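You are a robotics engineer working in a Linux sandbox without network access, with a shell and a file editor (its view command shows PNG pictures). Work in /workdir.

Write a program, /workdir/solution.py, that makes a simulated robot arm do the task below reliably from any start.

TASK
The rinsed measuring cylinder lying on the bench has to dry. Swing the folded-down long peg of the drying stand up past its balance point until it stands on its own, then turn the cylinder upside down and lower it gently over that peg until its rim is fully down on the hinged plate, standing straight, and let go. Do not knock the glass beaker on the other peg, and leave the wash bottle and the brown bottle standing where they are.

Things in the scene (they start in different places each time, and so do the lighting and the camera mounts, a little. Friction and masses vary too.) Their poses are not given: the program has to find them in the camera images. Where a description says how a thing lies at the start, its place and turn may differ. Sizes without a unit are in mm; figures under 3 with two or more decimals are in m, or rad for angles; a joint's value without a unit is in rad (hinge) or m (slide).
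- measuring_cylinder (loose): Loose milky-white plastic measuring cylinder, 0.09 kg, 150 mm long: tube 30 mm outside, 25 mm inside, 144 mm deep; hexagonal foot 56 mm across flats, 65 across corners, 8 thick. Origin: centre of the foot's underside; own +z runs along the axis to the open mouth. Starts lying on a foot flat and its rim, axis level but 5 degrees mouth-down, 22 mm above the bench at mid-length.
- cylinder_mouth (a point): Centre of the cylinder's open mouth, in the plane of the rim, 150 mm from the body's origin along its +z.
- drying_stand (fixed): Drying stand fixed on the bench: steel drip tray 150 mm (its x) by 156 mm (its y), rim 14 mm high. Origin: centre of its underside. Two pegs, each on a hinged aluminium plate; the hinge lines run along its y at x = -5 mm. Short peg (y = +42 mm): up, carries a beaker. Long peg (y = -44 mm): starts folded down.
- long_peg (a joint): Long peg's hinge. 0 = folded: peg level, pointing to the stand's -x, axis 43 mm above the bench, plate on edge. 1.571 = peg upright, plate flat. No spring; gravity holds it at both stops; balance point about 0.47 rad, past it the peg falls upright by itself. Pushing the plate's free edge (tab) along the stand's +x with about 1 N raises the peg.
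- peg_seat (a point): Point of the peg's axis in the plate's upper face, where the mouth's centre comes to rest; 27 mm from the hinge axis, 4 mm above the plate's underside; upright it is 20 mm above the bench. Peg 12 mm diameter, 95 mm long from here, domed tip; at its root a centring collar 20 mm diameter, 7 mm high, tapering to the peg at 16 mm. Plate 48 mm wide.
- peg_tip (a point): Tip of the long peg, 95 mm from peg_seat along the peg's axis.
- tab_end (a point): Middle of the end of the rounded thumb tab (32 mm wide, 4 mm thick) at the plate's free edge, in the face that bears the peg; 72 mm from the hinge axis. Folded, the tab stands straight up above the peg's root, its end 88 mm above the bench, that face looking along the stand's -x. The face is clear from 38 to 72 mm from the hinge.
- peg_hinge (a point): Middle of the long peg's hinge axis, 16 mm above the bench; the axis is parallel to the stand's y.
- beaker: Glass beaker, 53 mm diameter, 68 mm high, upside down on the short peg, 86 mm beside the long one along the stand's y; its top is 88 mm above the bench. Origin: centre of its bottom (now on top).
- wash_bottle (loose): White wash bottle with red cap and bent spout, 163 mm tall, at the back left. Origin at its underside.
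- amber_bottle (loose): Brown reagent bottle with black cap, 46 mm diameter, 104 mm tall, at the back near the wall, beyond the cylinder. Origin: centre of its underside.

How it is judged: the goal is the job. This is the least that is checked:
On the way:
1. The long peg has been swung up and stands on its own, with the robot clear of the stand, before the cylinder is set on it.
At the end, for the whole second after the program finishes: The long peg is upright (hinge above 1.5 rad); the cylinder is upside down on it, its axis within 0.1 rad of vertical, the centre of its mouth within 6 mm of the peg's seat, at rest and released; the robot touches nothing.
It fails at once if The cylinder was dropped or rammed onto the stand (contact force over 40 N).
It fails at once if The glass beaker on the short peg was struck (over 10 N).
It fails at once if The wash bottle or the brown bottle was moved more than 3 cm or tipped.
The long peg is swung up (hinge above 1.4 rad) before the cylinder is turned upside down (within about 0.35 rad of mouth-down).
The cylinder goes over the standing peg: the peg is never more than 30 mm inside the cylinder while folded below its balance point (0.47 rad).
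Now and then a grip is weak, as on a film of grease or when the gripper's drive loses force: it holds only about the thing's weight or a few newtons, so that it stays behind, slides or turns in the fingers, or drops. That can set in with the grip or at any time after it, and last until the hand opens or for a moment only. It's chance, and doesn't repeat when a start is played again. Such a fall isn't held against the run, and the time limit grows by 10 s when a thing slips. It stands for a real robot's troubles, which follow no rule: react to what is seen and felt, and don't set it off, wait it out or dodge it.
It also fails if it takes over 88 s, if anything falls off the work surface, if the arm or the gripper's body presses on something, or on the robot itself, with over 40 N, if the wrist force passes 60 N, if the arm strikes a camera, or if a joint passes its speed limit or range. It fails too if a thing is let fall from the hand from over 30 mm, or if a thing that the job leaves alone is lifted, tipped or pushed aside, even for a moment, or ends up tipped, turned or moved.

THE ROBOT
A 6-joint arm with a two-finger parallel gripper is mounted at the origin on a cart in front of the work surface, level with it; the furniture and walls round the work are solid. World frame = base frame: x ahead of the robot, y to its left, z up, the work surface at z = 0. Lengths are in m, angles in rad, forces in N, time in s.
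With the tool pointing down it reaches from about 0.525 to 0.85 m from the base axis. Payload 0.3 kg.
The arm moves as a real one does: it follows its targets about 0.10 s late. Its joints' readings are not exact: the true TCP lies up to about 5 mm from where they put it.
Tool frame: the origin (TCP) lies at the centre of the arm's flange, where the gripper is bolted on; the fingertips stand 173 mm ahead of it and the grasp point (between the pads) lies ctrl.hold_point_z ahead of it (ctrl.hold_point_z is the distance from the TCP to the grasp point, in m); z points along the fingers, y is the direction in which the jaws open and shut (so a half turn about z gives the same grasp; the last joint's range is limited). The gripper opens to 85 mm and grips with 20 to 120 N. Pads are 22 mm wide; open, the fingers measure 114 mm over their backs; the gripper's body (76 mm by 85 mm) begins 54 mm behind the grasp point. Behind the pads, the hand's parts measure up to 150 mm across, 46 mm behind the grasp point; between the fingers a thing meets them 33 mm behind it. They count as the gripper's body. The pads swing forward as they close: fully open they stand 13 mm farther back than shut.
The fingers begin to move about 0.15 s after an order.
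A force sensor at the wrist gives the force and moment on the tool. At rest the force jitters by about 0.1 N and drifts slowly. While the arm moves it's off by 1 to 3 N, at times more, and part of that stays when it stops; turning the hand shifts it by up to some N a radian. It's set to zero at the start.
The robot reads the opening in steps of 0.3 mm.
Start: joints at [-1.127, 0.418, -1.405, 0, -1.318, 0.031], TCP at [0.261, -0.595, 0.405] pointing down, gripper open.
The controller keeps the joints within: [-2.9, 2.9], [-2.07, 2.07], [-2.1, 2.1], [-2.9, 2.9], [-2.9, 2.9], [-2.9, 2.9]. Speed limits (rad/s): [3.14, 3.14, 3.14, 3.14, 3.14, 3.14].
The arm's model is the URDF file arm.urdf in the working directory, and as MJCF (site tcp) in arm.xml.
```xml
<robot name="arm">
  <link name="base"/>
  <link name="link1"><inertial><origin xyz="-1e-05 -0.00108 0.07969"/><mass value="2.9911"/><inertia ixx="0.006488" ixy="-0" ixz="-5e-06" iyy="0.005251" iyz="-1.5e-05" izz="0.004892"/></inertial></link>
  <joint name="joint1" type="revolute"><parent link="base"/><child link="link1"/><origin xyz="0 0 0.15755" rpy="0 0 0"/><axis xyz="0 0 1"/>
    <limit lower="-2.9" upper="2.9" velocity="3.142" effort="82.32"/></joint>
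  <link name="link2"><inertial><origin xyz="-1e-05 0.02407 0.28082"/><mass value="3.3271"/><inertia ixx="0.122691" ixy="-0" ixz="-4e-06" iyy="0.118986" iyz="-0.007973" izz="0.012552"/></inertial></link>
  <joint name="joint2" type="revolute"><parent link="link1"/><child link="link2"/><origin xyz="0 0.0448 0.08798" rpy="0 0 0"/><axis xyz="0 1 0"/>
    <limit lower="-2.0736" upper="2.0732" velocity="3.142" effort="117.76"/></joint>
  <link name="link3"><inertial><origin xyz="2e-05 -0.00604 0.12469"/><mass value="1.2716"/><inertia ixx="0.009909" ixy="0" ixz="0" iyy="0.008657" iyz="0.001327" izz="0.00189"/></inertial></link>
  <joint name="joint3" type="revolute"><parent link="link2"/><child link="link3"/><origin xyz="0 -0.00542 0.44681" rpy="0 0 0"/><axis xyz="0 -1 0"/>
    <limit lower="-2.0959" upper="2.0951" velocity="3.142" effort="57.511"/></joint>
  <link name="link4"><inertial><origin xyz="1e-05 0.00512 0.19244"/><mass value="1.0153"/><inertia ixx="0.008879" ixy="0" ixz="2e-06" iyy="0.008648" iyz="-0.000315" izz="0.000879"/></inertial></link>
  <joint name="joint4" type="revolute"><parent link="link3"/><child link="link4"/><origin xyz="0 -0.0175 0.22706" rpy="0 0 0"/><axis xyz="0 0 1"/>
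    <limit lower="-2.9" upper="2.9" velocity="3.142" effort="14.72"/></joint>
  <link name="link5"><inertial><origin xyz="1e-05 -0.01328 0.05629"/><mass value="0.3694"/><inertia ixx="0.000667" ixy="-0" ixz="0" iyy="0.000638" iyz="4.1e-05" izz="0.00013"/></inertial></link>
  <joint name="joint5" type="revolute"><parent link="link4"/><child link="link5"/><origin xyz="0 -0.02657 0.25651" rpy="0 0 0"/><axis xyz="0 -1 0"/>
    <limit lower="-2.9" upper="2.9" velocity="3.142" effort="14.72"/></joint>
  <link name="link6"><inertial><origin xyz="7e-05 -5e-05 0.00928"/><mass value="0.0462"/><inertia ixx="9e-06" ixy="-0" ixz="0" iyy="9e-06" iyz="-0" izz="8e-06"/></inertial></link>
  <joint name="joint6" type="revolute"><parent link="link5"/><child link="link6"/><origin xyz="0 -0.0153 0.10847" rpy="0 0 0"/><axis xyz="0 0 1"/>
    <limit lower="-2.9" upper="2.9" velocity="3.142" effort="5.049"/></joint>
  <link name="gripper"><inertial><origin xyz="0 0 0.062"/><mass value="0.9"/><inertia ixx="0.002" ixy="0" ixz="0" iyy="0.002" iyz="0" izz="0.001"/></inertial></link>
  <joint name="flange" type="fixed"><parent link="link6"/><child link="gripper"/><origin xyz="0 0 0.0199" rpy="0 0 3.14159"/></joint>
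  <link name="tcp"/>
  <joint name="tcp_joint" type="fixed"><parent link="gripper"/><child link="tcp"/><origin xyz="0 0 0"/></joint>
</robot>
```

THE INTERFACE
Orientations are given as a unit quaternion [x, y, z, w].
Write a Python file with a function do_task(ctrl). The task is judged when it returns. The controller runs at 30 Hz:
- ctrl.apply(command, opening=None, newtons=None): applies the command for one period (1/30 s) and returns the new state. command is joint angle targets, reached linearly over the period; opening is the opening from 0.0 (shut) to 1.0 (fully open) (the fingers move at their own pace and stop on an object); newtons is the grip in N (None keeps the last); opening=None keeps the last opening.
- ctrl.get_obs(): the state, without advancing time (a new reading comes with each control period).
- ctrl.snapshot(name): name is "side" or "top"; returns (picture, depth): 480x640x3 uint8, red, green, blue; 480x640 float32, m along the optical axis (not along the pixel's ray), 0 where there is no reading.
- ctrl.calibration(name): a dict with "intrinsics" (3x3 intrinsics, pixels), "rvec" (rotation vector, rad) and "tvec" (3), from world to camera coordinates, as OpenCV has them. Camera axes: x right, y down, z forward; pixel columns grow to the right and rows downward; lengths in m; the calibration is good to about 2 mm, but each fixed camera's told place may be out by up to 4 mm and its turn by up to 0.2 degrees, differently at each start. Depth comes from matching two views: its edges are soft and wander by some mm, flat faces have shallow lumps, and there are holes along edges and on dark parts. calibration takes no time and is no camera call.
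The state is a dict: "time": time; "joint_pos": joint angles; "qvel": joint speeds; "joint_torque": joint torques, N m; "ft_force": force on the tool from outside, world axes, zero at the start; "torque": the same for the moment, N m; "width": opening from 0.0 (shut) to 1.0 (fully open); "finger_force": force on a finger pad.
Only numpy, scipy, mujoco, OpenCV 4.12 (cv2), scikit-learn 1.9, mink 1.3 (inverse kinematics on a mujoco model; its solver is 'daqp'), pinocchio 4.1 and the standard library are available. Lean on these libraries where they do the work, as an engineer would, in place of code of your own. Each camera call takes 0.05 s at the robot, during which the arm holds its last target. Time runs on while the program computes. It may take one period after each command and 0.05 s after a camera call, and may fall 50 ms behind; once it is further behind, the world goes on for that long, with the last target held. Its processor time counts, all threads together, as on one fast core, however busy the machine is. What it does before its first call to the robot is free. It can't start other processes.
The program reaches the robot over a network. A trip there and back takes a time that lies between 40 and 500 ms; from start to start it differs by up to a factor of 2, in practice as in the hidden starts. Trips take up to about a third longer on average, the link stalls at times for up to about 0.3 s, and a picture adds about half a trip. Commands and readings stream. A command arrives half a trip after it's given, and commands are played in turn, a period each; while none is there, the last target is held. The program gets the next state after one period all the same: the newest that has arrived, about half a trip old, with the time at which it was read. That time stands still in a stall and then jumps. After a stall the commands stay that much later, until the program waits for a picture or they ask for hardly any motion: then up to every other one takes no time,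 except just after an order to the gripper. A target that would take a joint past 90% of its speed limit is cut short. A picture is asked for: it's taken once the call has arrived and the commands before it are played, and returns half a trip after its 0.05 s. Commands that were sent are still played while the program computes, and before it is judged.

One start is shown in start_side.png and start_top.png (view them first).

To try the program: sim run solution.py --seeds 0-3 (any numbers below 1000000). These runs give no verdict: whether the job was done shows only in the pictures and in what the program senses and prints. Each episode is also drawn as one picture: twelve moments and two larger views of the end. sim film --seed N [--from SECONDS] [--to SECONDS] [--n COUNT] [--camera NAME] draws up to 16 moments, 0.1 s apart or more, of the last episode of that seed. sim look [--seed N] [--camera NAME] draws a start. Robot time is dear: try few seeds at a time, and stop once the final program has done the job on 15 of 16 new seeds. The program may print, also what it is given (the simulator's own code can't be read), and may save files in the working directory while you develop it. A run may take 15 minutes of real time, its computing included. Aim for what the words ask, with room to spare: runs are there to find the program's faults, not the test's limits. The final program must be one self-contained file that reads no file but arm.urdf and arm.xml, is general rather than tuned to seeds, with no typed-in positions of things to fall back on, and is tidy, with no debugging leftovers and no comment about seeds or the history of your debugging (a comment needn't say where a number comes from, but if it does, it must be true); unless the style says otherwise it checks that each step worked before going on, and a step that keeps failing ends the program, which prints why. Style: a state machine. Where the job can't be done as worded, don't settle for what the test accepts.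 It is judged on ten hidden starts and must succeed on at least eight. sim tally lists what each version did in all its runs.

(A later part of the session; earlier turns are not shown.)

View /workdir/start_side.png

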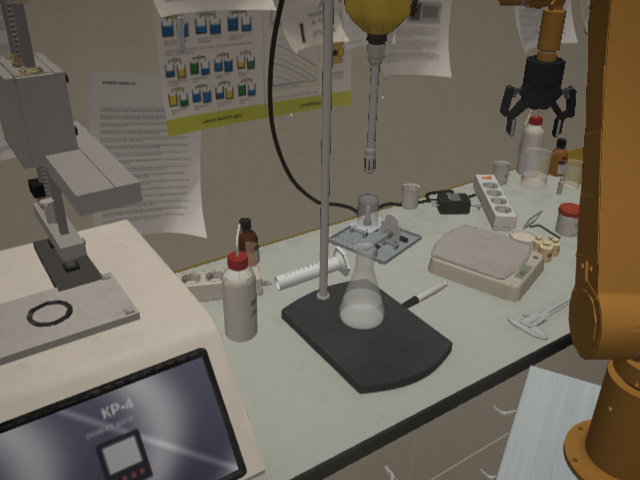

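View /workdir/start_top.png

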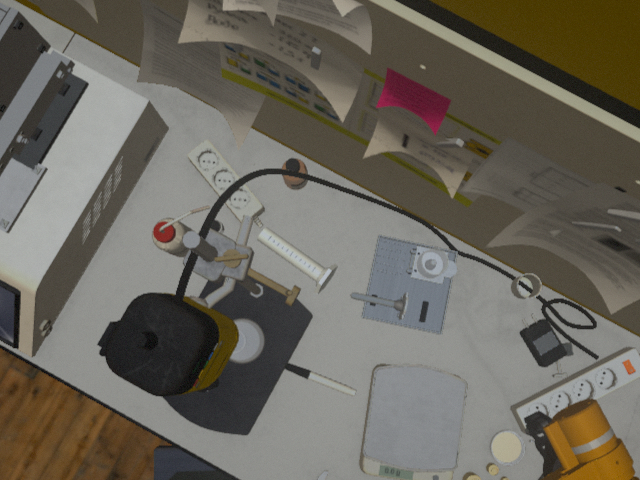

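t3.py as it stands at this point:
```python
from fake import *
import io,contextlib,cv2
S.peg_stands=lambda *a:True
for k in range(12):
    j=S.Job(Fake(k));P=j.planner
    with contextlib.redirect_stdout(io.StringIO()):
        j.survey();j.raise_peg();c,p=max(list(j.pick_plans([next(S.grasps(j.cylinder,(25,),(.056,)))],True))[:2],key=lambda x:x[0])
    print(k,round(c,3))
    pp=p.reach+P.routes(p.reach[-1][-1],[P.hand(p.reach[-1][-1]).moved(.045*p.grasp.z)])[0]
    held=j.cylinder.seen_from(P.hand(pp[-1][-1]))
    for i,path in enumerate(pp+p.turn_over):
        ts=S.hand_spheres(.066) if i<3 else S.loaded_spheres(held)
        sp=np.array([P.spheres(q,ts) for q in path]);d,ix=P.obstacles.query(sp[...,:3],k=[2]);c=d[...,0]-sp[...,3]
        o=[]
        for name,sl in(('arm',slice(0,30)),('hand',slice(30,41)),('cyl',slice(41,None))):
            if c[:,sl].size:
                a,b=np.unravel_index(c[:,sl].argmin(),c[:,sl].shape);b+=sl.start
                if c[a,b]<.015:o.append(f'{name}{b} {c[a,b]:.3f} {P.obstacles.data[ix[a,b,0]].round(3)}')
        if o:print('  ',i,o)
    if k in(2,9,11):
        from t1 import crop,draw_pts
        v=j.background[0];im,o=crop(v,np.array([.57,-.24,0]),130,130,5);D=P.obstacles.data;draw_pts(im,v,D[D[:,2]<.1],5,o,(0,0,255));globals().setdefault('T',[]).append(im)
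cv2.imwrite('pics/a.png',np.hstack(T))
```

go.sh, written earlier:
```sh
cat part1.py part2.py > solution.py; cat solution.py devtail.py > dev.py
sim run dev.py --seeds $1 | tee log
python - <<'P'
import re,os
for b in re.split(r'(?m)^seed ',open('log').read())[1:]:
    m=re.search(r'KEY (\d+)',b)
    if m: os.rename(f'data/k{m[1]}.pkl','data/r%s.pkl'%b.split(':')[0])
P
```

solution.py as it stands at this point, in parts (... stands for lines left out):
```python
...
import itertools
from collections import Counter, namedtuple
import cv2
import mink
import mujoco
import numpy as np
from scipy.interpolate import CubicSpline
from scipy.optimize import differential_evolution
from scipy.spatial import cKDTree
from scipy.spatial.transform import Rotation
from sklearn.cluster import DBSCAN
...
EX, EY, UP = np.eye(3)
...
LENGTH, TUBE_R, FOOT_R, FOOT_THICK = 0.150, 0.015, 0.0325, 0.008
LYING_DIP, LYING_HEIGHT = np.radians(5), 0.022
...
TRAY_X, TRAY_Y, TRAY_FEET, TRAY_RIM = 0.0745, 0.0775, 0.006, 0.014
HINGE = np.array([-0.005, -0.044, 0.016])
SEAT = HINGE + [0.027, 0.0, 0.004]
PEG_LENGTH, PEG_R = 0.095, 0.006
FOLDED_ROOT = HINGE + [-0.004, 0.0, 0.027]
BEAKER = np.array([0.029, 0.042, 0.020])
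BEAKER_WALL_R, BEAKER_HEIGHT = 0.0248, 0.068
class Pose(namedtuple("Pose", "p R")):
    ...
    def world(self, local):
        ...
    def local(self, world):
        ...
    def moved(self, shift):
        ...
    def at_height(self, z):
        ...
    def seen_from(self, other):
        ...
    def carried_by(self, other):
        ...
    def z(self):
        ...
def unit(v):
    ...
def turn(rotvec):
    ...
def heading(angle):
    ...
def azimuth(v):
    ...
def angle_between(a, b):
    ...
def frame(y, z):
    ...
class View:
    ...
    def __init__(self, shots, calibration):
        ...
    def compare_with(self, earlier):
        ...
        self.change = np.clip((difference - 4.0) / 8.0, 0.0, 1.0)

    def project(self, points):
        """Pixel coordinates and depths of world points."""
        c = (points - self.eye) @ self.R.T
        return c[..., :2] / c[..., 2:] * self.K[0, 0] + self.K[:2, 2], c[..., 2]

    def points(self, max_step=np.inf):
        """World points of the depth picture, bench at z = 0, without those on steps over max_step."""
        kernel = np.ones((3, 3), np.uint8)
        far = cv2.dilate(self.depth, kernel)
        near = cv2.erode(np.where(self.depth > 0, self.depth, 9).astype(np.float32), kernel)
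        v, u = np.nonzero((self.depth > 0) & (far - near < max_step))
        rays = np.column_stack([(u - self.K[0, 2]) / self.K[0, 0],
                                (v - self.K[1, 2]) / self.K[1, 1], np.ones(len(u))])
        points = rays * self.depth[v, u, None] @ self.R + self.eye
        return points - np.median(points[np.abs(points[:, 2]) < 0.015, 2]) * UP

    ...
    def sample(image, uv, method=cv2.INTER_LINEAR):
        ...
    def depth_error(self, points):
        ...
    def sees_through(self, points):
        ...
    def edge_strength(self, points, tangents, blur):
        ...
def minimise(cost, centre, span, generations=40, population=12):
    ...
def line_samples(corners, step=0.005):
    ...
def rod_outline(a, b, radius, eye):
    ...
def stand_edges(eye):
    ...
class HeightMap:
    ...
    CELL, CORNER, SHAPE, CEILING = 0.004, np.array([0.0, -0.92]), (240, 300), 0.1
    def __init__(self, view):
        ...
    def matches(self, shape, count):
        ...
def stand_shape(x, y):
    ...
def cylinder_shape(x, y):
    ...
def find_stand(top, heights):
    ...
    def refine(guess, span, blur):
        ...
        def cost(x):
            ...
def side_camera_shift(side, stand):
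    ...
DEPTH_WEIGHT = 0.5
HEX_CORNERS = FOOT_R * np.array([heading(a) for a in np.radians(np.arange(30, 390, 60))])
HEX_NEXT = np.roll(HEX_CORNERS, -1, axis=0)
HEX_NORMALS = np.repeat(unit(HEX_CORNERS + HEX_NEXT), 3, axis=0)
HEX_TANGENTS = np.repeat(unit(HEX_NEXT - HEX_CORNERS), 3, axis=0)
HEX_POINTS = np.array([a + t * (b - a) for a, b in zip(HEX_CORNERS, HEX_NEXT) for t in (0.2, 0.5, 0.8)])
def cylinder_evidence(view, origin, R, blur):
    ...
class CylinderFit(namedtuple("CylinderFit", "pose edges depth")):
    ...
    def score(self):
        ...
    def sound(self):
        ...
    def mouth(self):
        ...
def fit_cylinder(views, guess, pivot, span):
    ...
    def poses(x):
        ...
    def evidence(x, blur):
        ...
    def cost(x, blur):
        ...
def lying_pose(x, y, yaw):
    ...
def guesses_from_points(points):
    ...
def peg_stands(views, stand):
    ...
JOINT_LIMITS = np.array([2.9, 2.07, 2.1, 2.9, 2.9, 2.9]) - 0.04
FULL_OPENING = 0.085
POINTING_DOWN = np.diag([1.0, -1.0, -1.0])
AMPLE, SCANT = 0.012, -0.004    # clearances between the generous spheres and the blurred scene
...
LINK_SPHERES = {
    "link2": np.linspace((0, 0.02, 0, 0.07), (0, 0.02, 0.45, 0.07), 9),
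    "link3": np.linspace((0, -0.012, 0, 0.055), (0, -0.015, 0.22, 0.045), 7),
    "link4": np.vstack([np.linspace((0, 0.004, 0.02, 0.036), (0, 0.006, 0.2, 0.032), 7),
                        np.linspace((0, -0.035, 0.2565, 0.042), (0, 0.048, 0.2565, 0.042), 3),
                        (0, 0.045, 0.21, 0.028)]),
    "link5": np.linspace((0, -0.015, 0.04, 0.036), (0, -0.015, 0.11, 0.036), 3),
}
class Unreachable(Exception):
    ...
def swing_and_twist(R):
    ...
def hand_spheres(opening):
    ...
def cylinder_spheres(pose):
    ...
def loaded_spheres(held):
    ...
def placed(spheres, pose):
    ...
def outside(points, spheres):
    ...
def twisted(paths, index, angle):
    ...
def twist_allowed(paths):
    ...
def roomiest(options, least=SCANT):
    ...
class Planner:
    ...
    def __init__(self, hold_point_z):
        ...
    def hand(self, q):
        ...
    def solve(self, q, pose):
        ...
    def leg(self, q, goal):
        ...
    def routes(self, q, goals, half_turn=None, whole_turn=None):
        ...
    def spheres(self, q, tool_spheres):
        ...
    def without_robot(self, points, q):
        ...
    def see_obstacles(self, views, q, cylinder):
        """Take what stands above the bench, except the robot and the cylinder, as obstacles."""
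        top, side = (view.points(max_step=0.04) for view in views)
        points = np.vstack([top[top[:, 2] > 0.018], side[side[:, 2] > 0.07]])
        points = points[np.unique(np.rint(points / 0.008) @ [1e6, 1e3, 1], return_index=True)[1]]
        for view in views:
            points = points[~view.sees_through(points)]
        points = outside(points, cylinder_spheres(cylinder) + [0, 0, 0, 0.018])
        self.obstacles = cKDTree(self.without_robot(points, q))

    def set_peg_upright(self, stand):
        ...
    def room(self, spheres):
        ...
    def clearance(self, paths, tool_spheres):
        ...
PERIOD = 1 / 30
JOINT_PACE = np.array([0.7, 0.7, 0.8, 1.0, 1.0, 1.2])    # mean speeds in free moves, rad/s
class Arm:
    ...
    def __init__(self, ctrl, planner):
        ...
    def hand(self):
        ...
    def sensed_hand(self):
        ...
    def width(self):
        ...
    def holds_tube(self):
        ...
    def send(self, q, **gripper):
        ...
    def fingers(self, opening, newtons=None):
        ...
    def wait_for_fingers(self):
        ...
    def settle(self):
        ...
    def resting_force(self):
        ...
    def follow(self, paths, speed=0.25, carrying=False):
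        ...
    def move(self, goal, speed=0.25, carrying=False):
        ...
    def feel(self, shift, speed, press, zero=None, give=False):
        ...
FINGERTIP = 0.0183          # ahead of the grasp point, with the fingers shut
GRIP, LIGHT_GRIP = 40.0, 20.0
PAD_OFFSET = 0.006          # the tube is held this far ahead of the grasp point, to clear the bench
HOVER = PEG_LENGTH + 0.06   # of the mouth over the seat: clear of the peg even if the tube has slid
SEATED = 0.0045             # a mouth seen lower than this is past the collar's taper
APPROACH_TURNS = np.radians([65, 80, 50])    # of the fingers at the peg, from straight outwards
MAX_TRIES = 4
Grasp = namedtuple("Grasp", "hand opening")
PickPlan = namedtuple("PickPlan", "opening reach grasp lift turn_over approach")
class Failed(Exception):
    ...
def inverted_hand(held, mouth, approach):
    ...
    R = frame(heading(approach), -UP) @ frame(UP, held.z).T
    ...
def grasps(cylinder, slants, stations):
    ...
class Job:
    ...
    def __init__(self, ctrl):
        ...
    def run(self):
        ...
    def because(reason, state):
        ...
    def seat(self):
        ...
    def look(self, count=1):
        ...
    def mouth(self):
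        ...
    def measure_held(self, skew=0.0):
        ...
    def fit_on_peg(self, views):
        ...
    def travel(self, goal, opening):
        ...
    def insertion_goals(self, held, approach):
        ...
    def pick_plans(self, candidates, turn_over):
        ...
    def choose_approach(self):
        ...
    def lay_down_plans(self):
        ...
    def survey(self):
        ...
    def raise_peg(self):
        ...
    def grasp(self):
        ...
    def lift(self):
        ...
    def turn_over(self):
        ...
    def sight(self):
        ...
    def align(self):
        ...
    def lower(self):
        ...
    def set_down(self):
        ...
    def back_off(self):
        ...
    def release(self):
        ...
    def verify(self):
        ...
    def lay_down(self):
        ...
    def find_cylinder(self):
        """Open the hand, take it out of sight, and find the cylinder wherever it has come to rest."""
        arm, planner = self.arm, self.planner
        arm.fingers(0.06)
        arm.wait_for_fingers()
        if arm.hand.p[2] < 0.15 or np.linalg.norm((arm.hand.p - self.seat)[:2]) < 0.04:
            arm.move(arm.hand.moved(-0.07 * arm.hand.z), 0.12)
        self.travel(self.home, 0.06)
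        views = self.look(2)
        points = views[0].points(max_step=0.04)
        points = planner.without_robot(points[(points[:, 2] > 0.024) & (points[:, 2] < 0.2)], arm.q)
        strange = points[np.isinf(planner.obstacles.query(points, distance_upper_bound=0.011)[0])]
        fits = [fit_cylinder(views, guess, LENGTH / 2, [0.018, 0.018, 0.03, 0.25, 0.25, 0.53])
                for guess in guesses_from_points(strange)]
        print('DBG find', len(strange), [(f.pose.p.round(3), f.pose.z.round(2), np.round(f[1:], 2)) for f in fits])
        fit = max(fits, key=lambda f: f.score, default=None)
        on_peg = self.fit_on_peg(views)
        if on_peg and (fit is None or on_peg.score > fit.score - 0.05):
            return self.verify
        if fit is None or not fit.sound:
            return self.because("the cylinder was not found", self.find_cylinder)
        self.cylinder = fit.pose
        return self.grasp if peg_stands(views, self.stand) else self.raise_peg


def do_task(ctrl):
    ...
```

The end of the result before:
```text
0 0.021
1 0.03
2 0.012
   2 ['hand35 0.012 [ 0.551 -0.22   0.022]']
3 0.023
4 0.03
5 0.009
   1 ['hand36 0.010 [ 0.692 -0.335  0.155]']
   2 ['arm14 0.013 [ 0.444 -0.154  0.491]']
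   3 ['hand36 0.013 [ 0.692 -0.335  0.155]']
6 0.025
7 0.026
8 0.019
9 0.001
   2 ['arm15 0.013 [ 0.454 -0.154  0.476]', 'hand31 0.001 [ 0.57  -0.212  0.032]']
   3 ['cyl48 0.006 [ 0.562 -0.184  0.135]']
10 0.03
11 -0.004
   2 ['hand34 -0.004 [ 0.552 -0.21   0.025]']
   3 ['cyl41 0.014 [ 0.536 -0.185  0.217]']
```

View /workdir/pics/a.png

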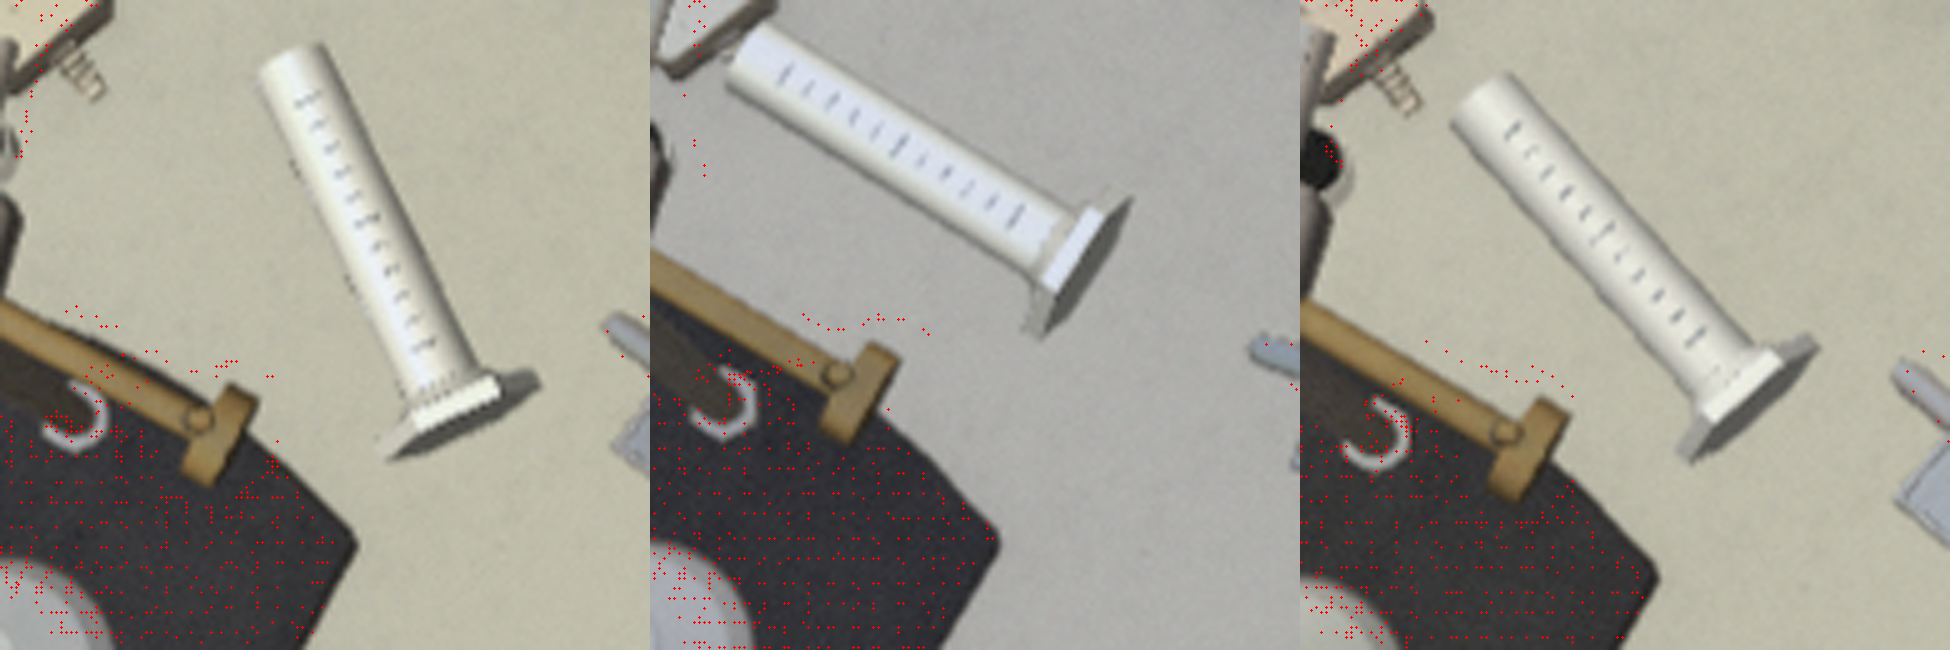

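```bash
cd /workdir; python - <<'E'
s=open('part1.py').read()
a=s.index("    def points(self");b=s.index("        rays = ")
s=s[:a]+'''    def points(self, crisp=False):
        """World points of the depth picture, with the bench at z = 0.

        crisp leaves out the smears at steps in depth and the halos round much nearer things.
        """
        keep = self.depth > 0
        if crisp:
            filled = np.where(keep, self.depth, 9).astype(np.float32)
            small, large = np.ones((3, 3), np.uint8), np.ones((13, 13), np.uint8)
            keep &= cv2.dilate(self.depth, small) - cv2.erode(filled, small) < 0.04
            keep &= self.depth - cv2.erode(filled, large) < 0.12
        v, u = np.nonzero(keep)
'''+s[b:]
open('part1.py','w').write(s)
s=open('part2.py').read().replace("max_step=0.04","crisp=True");open('part2.py','w').write(s)
E
cat part1.py part2.py > solution.py; OMP_NUM_THREADS=1 python t3.py; bash go.sh 1,2,5,9
```

```text
0 0.023
1 0.03
2 0.018
3 0.03
4 0.03
5 0.01
   1 ['arm13 0.014 [ 0.404 -0.147  0.552]', 'hand36 0.015 [ 0.697 -0.339  0.148]']
   2 ['arm15 0.010 [ 0.453 -0.162  0.471]']
6 0.03
7 0.024
8 0.018
9 0.013
   2 ['hand30 0.015 [ 0.566 -0.192  0.026]']
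   3 ['cyl48 0.013 [ 0.547 -0.183  0.107]']
10 0.03
11 -0.004
   2 ['hand34 -0.004 [ 0.552 -0.21   0.024]']
   3 ['cyl41 0.007 [ 0.539 -0.19   0.194]']
seed 1: ran (46.23 s, 4.49 s of it while the program computed)
  peaks (forces smoothed over 0.04 s; joint_speed as a share of its limit): {'wrist_N': 5.77, 'joint_speed': 0.51}
  printed:
      0.0 s  survey
    DBG survey [ 0.511 -0.424  0.   ] 0.66 [-0.1  1.4 -2.4] 0.55 [ 0.571 -0.306  0.028] [ 0.59  0.8  -0.09] [0.44 0.82]
      0.0 s  raise_peg
      9.5 s  grasp
    DBG plan 0.066 [ 0.2   0.28 -0.94] [-0.005  0.     0.053] 0.3837834916773396
     15.0 s  lift
    DBG held [ 52.2   3.4 -17.5] [-0.906  0.039  0.421] [0.42 0.68] mouth [-267.5   90.7   80. ] [-0.96   0.267 -0.086] 27.8 40.2
     16.3 s  turn_over
     22.6 s  sight
    DBG held [ 56.2 -11.2 -15.7] [-0.905  0.058  0.421] [0.51 0.89] mouth [-36.1 -19.7 169.5] [-0.313 -0.221 -0.923] 27.8 40.1
     23.6 s  align
    DBG held [ 57.   -9.1 -15.2] [-0.902  0.058  0.429] [0.5  0.92] mouth [  0.6   3.6 107.8] [-0.004  0.007 -1.   ] 27.8 40.1
     27.3 s  lower
     32.7 s  set_down
    DBG held [ 57.9  -8.2 -15.3] [-0.908  0.058  0.415] [0.5  0.95] mouth [ 1.8 -0.8 25.1] [ 0.004 -0.005 -1.   ] 27.8 40.1
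    DBG held [ 58.   -8.5 -15. ] [-0.909  0.058  0.412] [0.52 0.95] mouth [ 4.6  2.4 -0.9] [ 0.006 -0.004 -1.   ] 27.8 40.1
     40.9 s  release
     43.9 s  verify
    DBG peg [0.52 0.95] mouth [ 5.5  4.2 -1.7] [ 0.015  0.009 -1.   ]
    Stopped in verify: the cylinder is on the peg but not properly seated: its mouth is seen 7.1 mm from the seat, its axis 0.017 rad off vertical.
    KEY 2698617
seed 2: ran (46.55 s, 5.53 s of it while the program computed)
  peaks (forces smoothed over 0.04 s; joint_speed as a share of its limit): {'wrist_N': 7.6, 'joint_speed': 0.43}
  printed:
      0.0 s  survey
    DBG survey [ 0.537 -0.45   0.   ] 0.62 [-2.7 -4.9  5.9] 0.57 [ 0.53  -0.291  0.029] [ 0.91  0.4  -0.09] [0.5  0.89]
      0.0 s  raise_peg
      9.5 s  grasp
    DBG plan 0.066 [ 0.31  0.14 -0.94] [-0.005  0.     0.053] 0.4015720071714086
     14.9 s  lift
    DBG held [-52.   -0.3 -17.9] [0.905 0.017 0.425] [0.46 0.63] mouth [-245.6   -2.7   80.2] [-0.872  0.481 -0.089] 27.5 42.7
     16.1 s  turn_over
     21.3 s  sight
    DBG held [-61.5   5.1 -13.1] [ 0.909 -0.01   0.417] [0.41 0.91] mouth [-29.3 -28.3 172.6] [-0.239 -0.355 -0.904] 27.5 42.8
     22.4 s  align
    DBG held [-59.5  -0.7 -13. ] [ 0.91  -0.01   0.415] [0.48 0.94] mouth [  3.5   5.3 106.3] [ 0.004  0.001 -1.   ] 27.5 42.9
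    DBG held [-60.3   0.1 -13. ] [ 0.908 -0.01   0.418] [0.46 0.98] mouth [ -0.7  -0.7 106. ] [-0.004 -0.001 -1.   ] 27.5 42.9
     27.7 s  lower
     33.1 s  set_down
    DBG held [-59.6  -0.4 -12.2] [ 0.913 -0.01   0.408] [0.51 1.  ] mouth [ 0.8 -0.1 23.4] [ 0.006 -0.004 -1.   ] 27.5 42.9
    DBG held [-60.5  -0.6 -12.1] [ 0.916 -0.01   0.4  ] [0.48 0.98] mouth [ 7.6  2.4 -0.6] [ 0.014 -0.005 -1.   ] 27.5 43.2
     41.5 s  release
     44.4 s  verify
    DBG peg [0.49 0.99] mouth [ 5.6  1.8 -1.3] [ 0.011  0.001 -1.   ]
    Done: the cylinder stands on the peg; its mouth is seen 6.0 mm from the seat, its axis 0.011 rad off vertical.
    KEY 2558427
seed 5: ran (45.14 s, 5.27 s of it while the program computed)
  peaks (forces smoothed over 0.04 s; joint_speed as a share of its limit): {'wrist_N': 6.42, 'joint_speed': 0.51}
  printed:
      0.0 s  survey
    DBG survey [ 0.522 -0.385  0.   ] 0.63 [-0.7 -1.4  1.8] 0.57 [ 0.613 -0.309  0.028] [ 0.46  0.88 -0.09] [0.46 0.84]
      0.0 s  raise_peg
      9.4 s  grasp
    DBG plan 0.066 [ 0.16  0.3  -0.94] [-0.005  0.     0.053] 0.449397681196296
     16.1 s  lift
    DBG held [ 50.6   4.3 -18.8] [-0.907 -0.02   0.42 ] [0.42 0.69] mouth [-247.9   98.1   81.9] [-0.994  0.066 -0.085] 27.5 43.2
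     17.3 s  turn_over
     23.4 s  sight
    DBG held [ 56.3  -5.2 -14.6] [-0.908 -0.009  0.42 ] [0.5  0.83] mouth [-35.8 -28.3 170.4] [-0.314 -0.314 -0.896] 27.5 43.2
     24.4 s  align
    DBG held [ 55.5  -2.7 -14.1] [-0.904 -0.009  0.427] [0.51 0.92] mouth [  0.5   3.4 106.6] [-0.005  0.006 -1.   ] 27.5 43.2
     28.1 s  lower
     33.5 s  set_down
    DBG held [ 56.7  -1.7 -14.3] [-0.908 -0.009  0.42 ] [0.51 0.94] mouth [ 1.1  0.2 25.3] [-0. -0. -1.] 27.5 43.2
    DBG held [ 58.1  -1.7 -15. ] [-0.906 -0.009  0.423] [0.53 0.95] mouth [-0.9  0.6  1.8] [-0.004  0.004 -1.   ] 27.5 43.6
     39.7 s  release
     42.9 s  verify
    DBG peg [0.55 0.96] mouth [-1.   1.1  1.6] [-0.015 -0.006 -1.   ]
    Done: the cylinder stands on the peg; its mouth is seen 2.2 mm from the seat, its axis 0.016 rad off vertical.
    KEY 2648933
seed 9: ran (45.33 s, 4.52 s of it while the program computed)
  peaks (forces smoothed over 0.04 s; joint_speed as a share of its limit): {'wrist_N': 5.95, 'joint_speed': 0.51}
  printed:
      0.0 s  survey
    DBG survey [ 0.569 -0.45   0.   ] 0.6 [ 1.1 -2.8  5.5] 0.51 [ 0.588 -0.28   0.028] [ 0.53  0.84 -0.09] [0.47 0.79]
      0.0 s  raise_peg
      9.6 s  grasp
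    DBG plan 0.066 [ 0.18  0.29 -0.94] [-0.005 -0.     0.053] 0.41311552035500054
     15.3 s  lift
    DBG held [ 52.5  -0.1 -16.1] [-0.923 -0.015  0.384] [0.47 0.7 ] mouth [-303.9   40.1   84.6] [-0.965  0.257 -0.045] 27.5 45.9
     16.5 s  turn_over
     22.8 s  sight
    DBG held [62.3 -4.7 -7.9] [-0.931 -0.009  0.365] [0.46 0.78] mouth [-37.7 -21.3 172.7] [-0.33  -0.312 -0.891] 27.5 46.0
     23.8 s  align
    DBG held [63.1 -1.2 -8.1] [-0.929 -0.009  0.371] [0.49 0.94] mouth [  2.3   4.1 108.8] [-0.001  0.006 -1.   ] 27.5 46.0
     27.5 s  lower
     33.3 s  set_down
    DBG held [64.3 -0.6 -8.3] [-0.928 -0.009  0.372] [0.47 0.94] mouth [ 0.2  0.4 25.3] [-0.005  0.005 -1.   ] 27.5 46.0
    DBG held [63.9  0.6 -7.7] [-0.93  -0.009  0.368] [0.48 0.98] mouth [1.3 1.6 1.3] [-0.002  0.005 -1.   ] 27.5 46.4
     40.2 s  release
     43.1 s  verify
    DBG peg [0.51 0.98] mouth [1.7 1.4 1.9] [-0.004 -0.005 -1.   ]
    Done: the cylinder stands on the peg; its mouth is seen 2.9 mm from the seat, its axis 0.006 rad off vertical.
    KEY 2655770
seed 1 drawn, picture: /workdir/pics/film_21_1.png
seed 2 drawn, picture: /workdir/pics/film_21_2.png
seed 5 drawn, picture: /workdir/pics/film_21_5.png
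seed 9 drawn, picture: /workdir/pics/film_21_9.png
4 run
```

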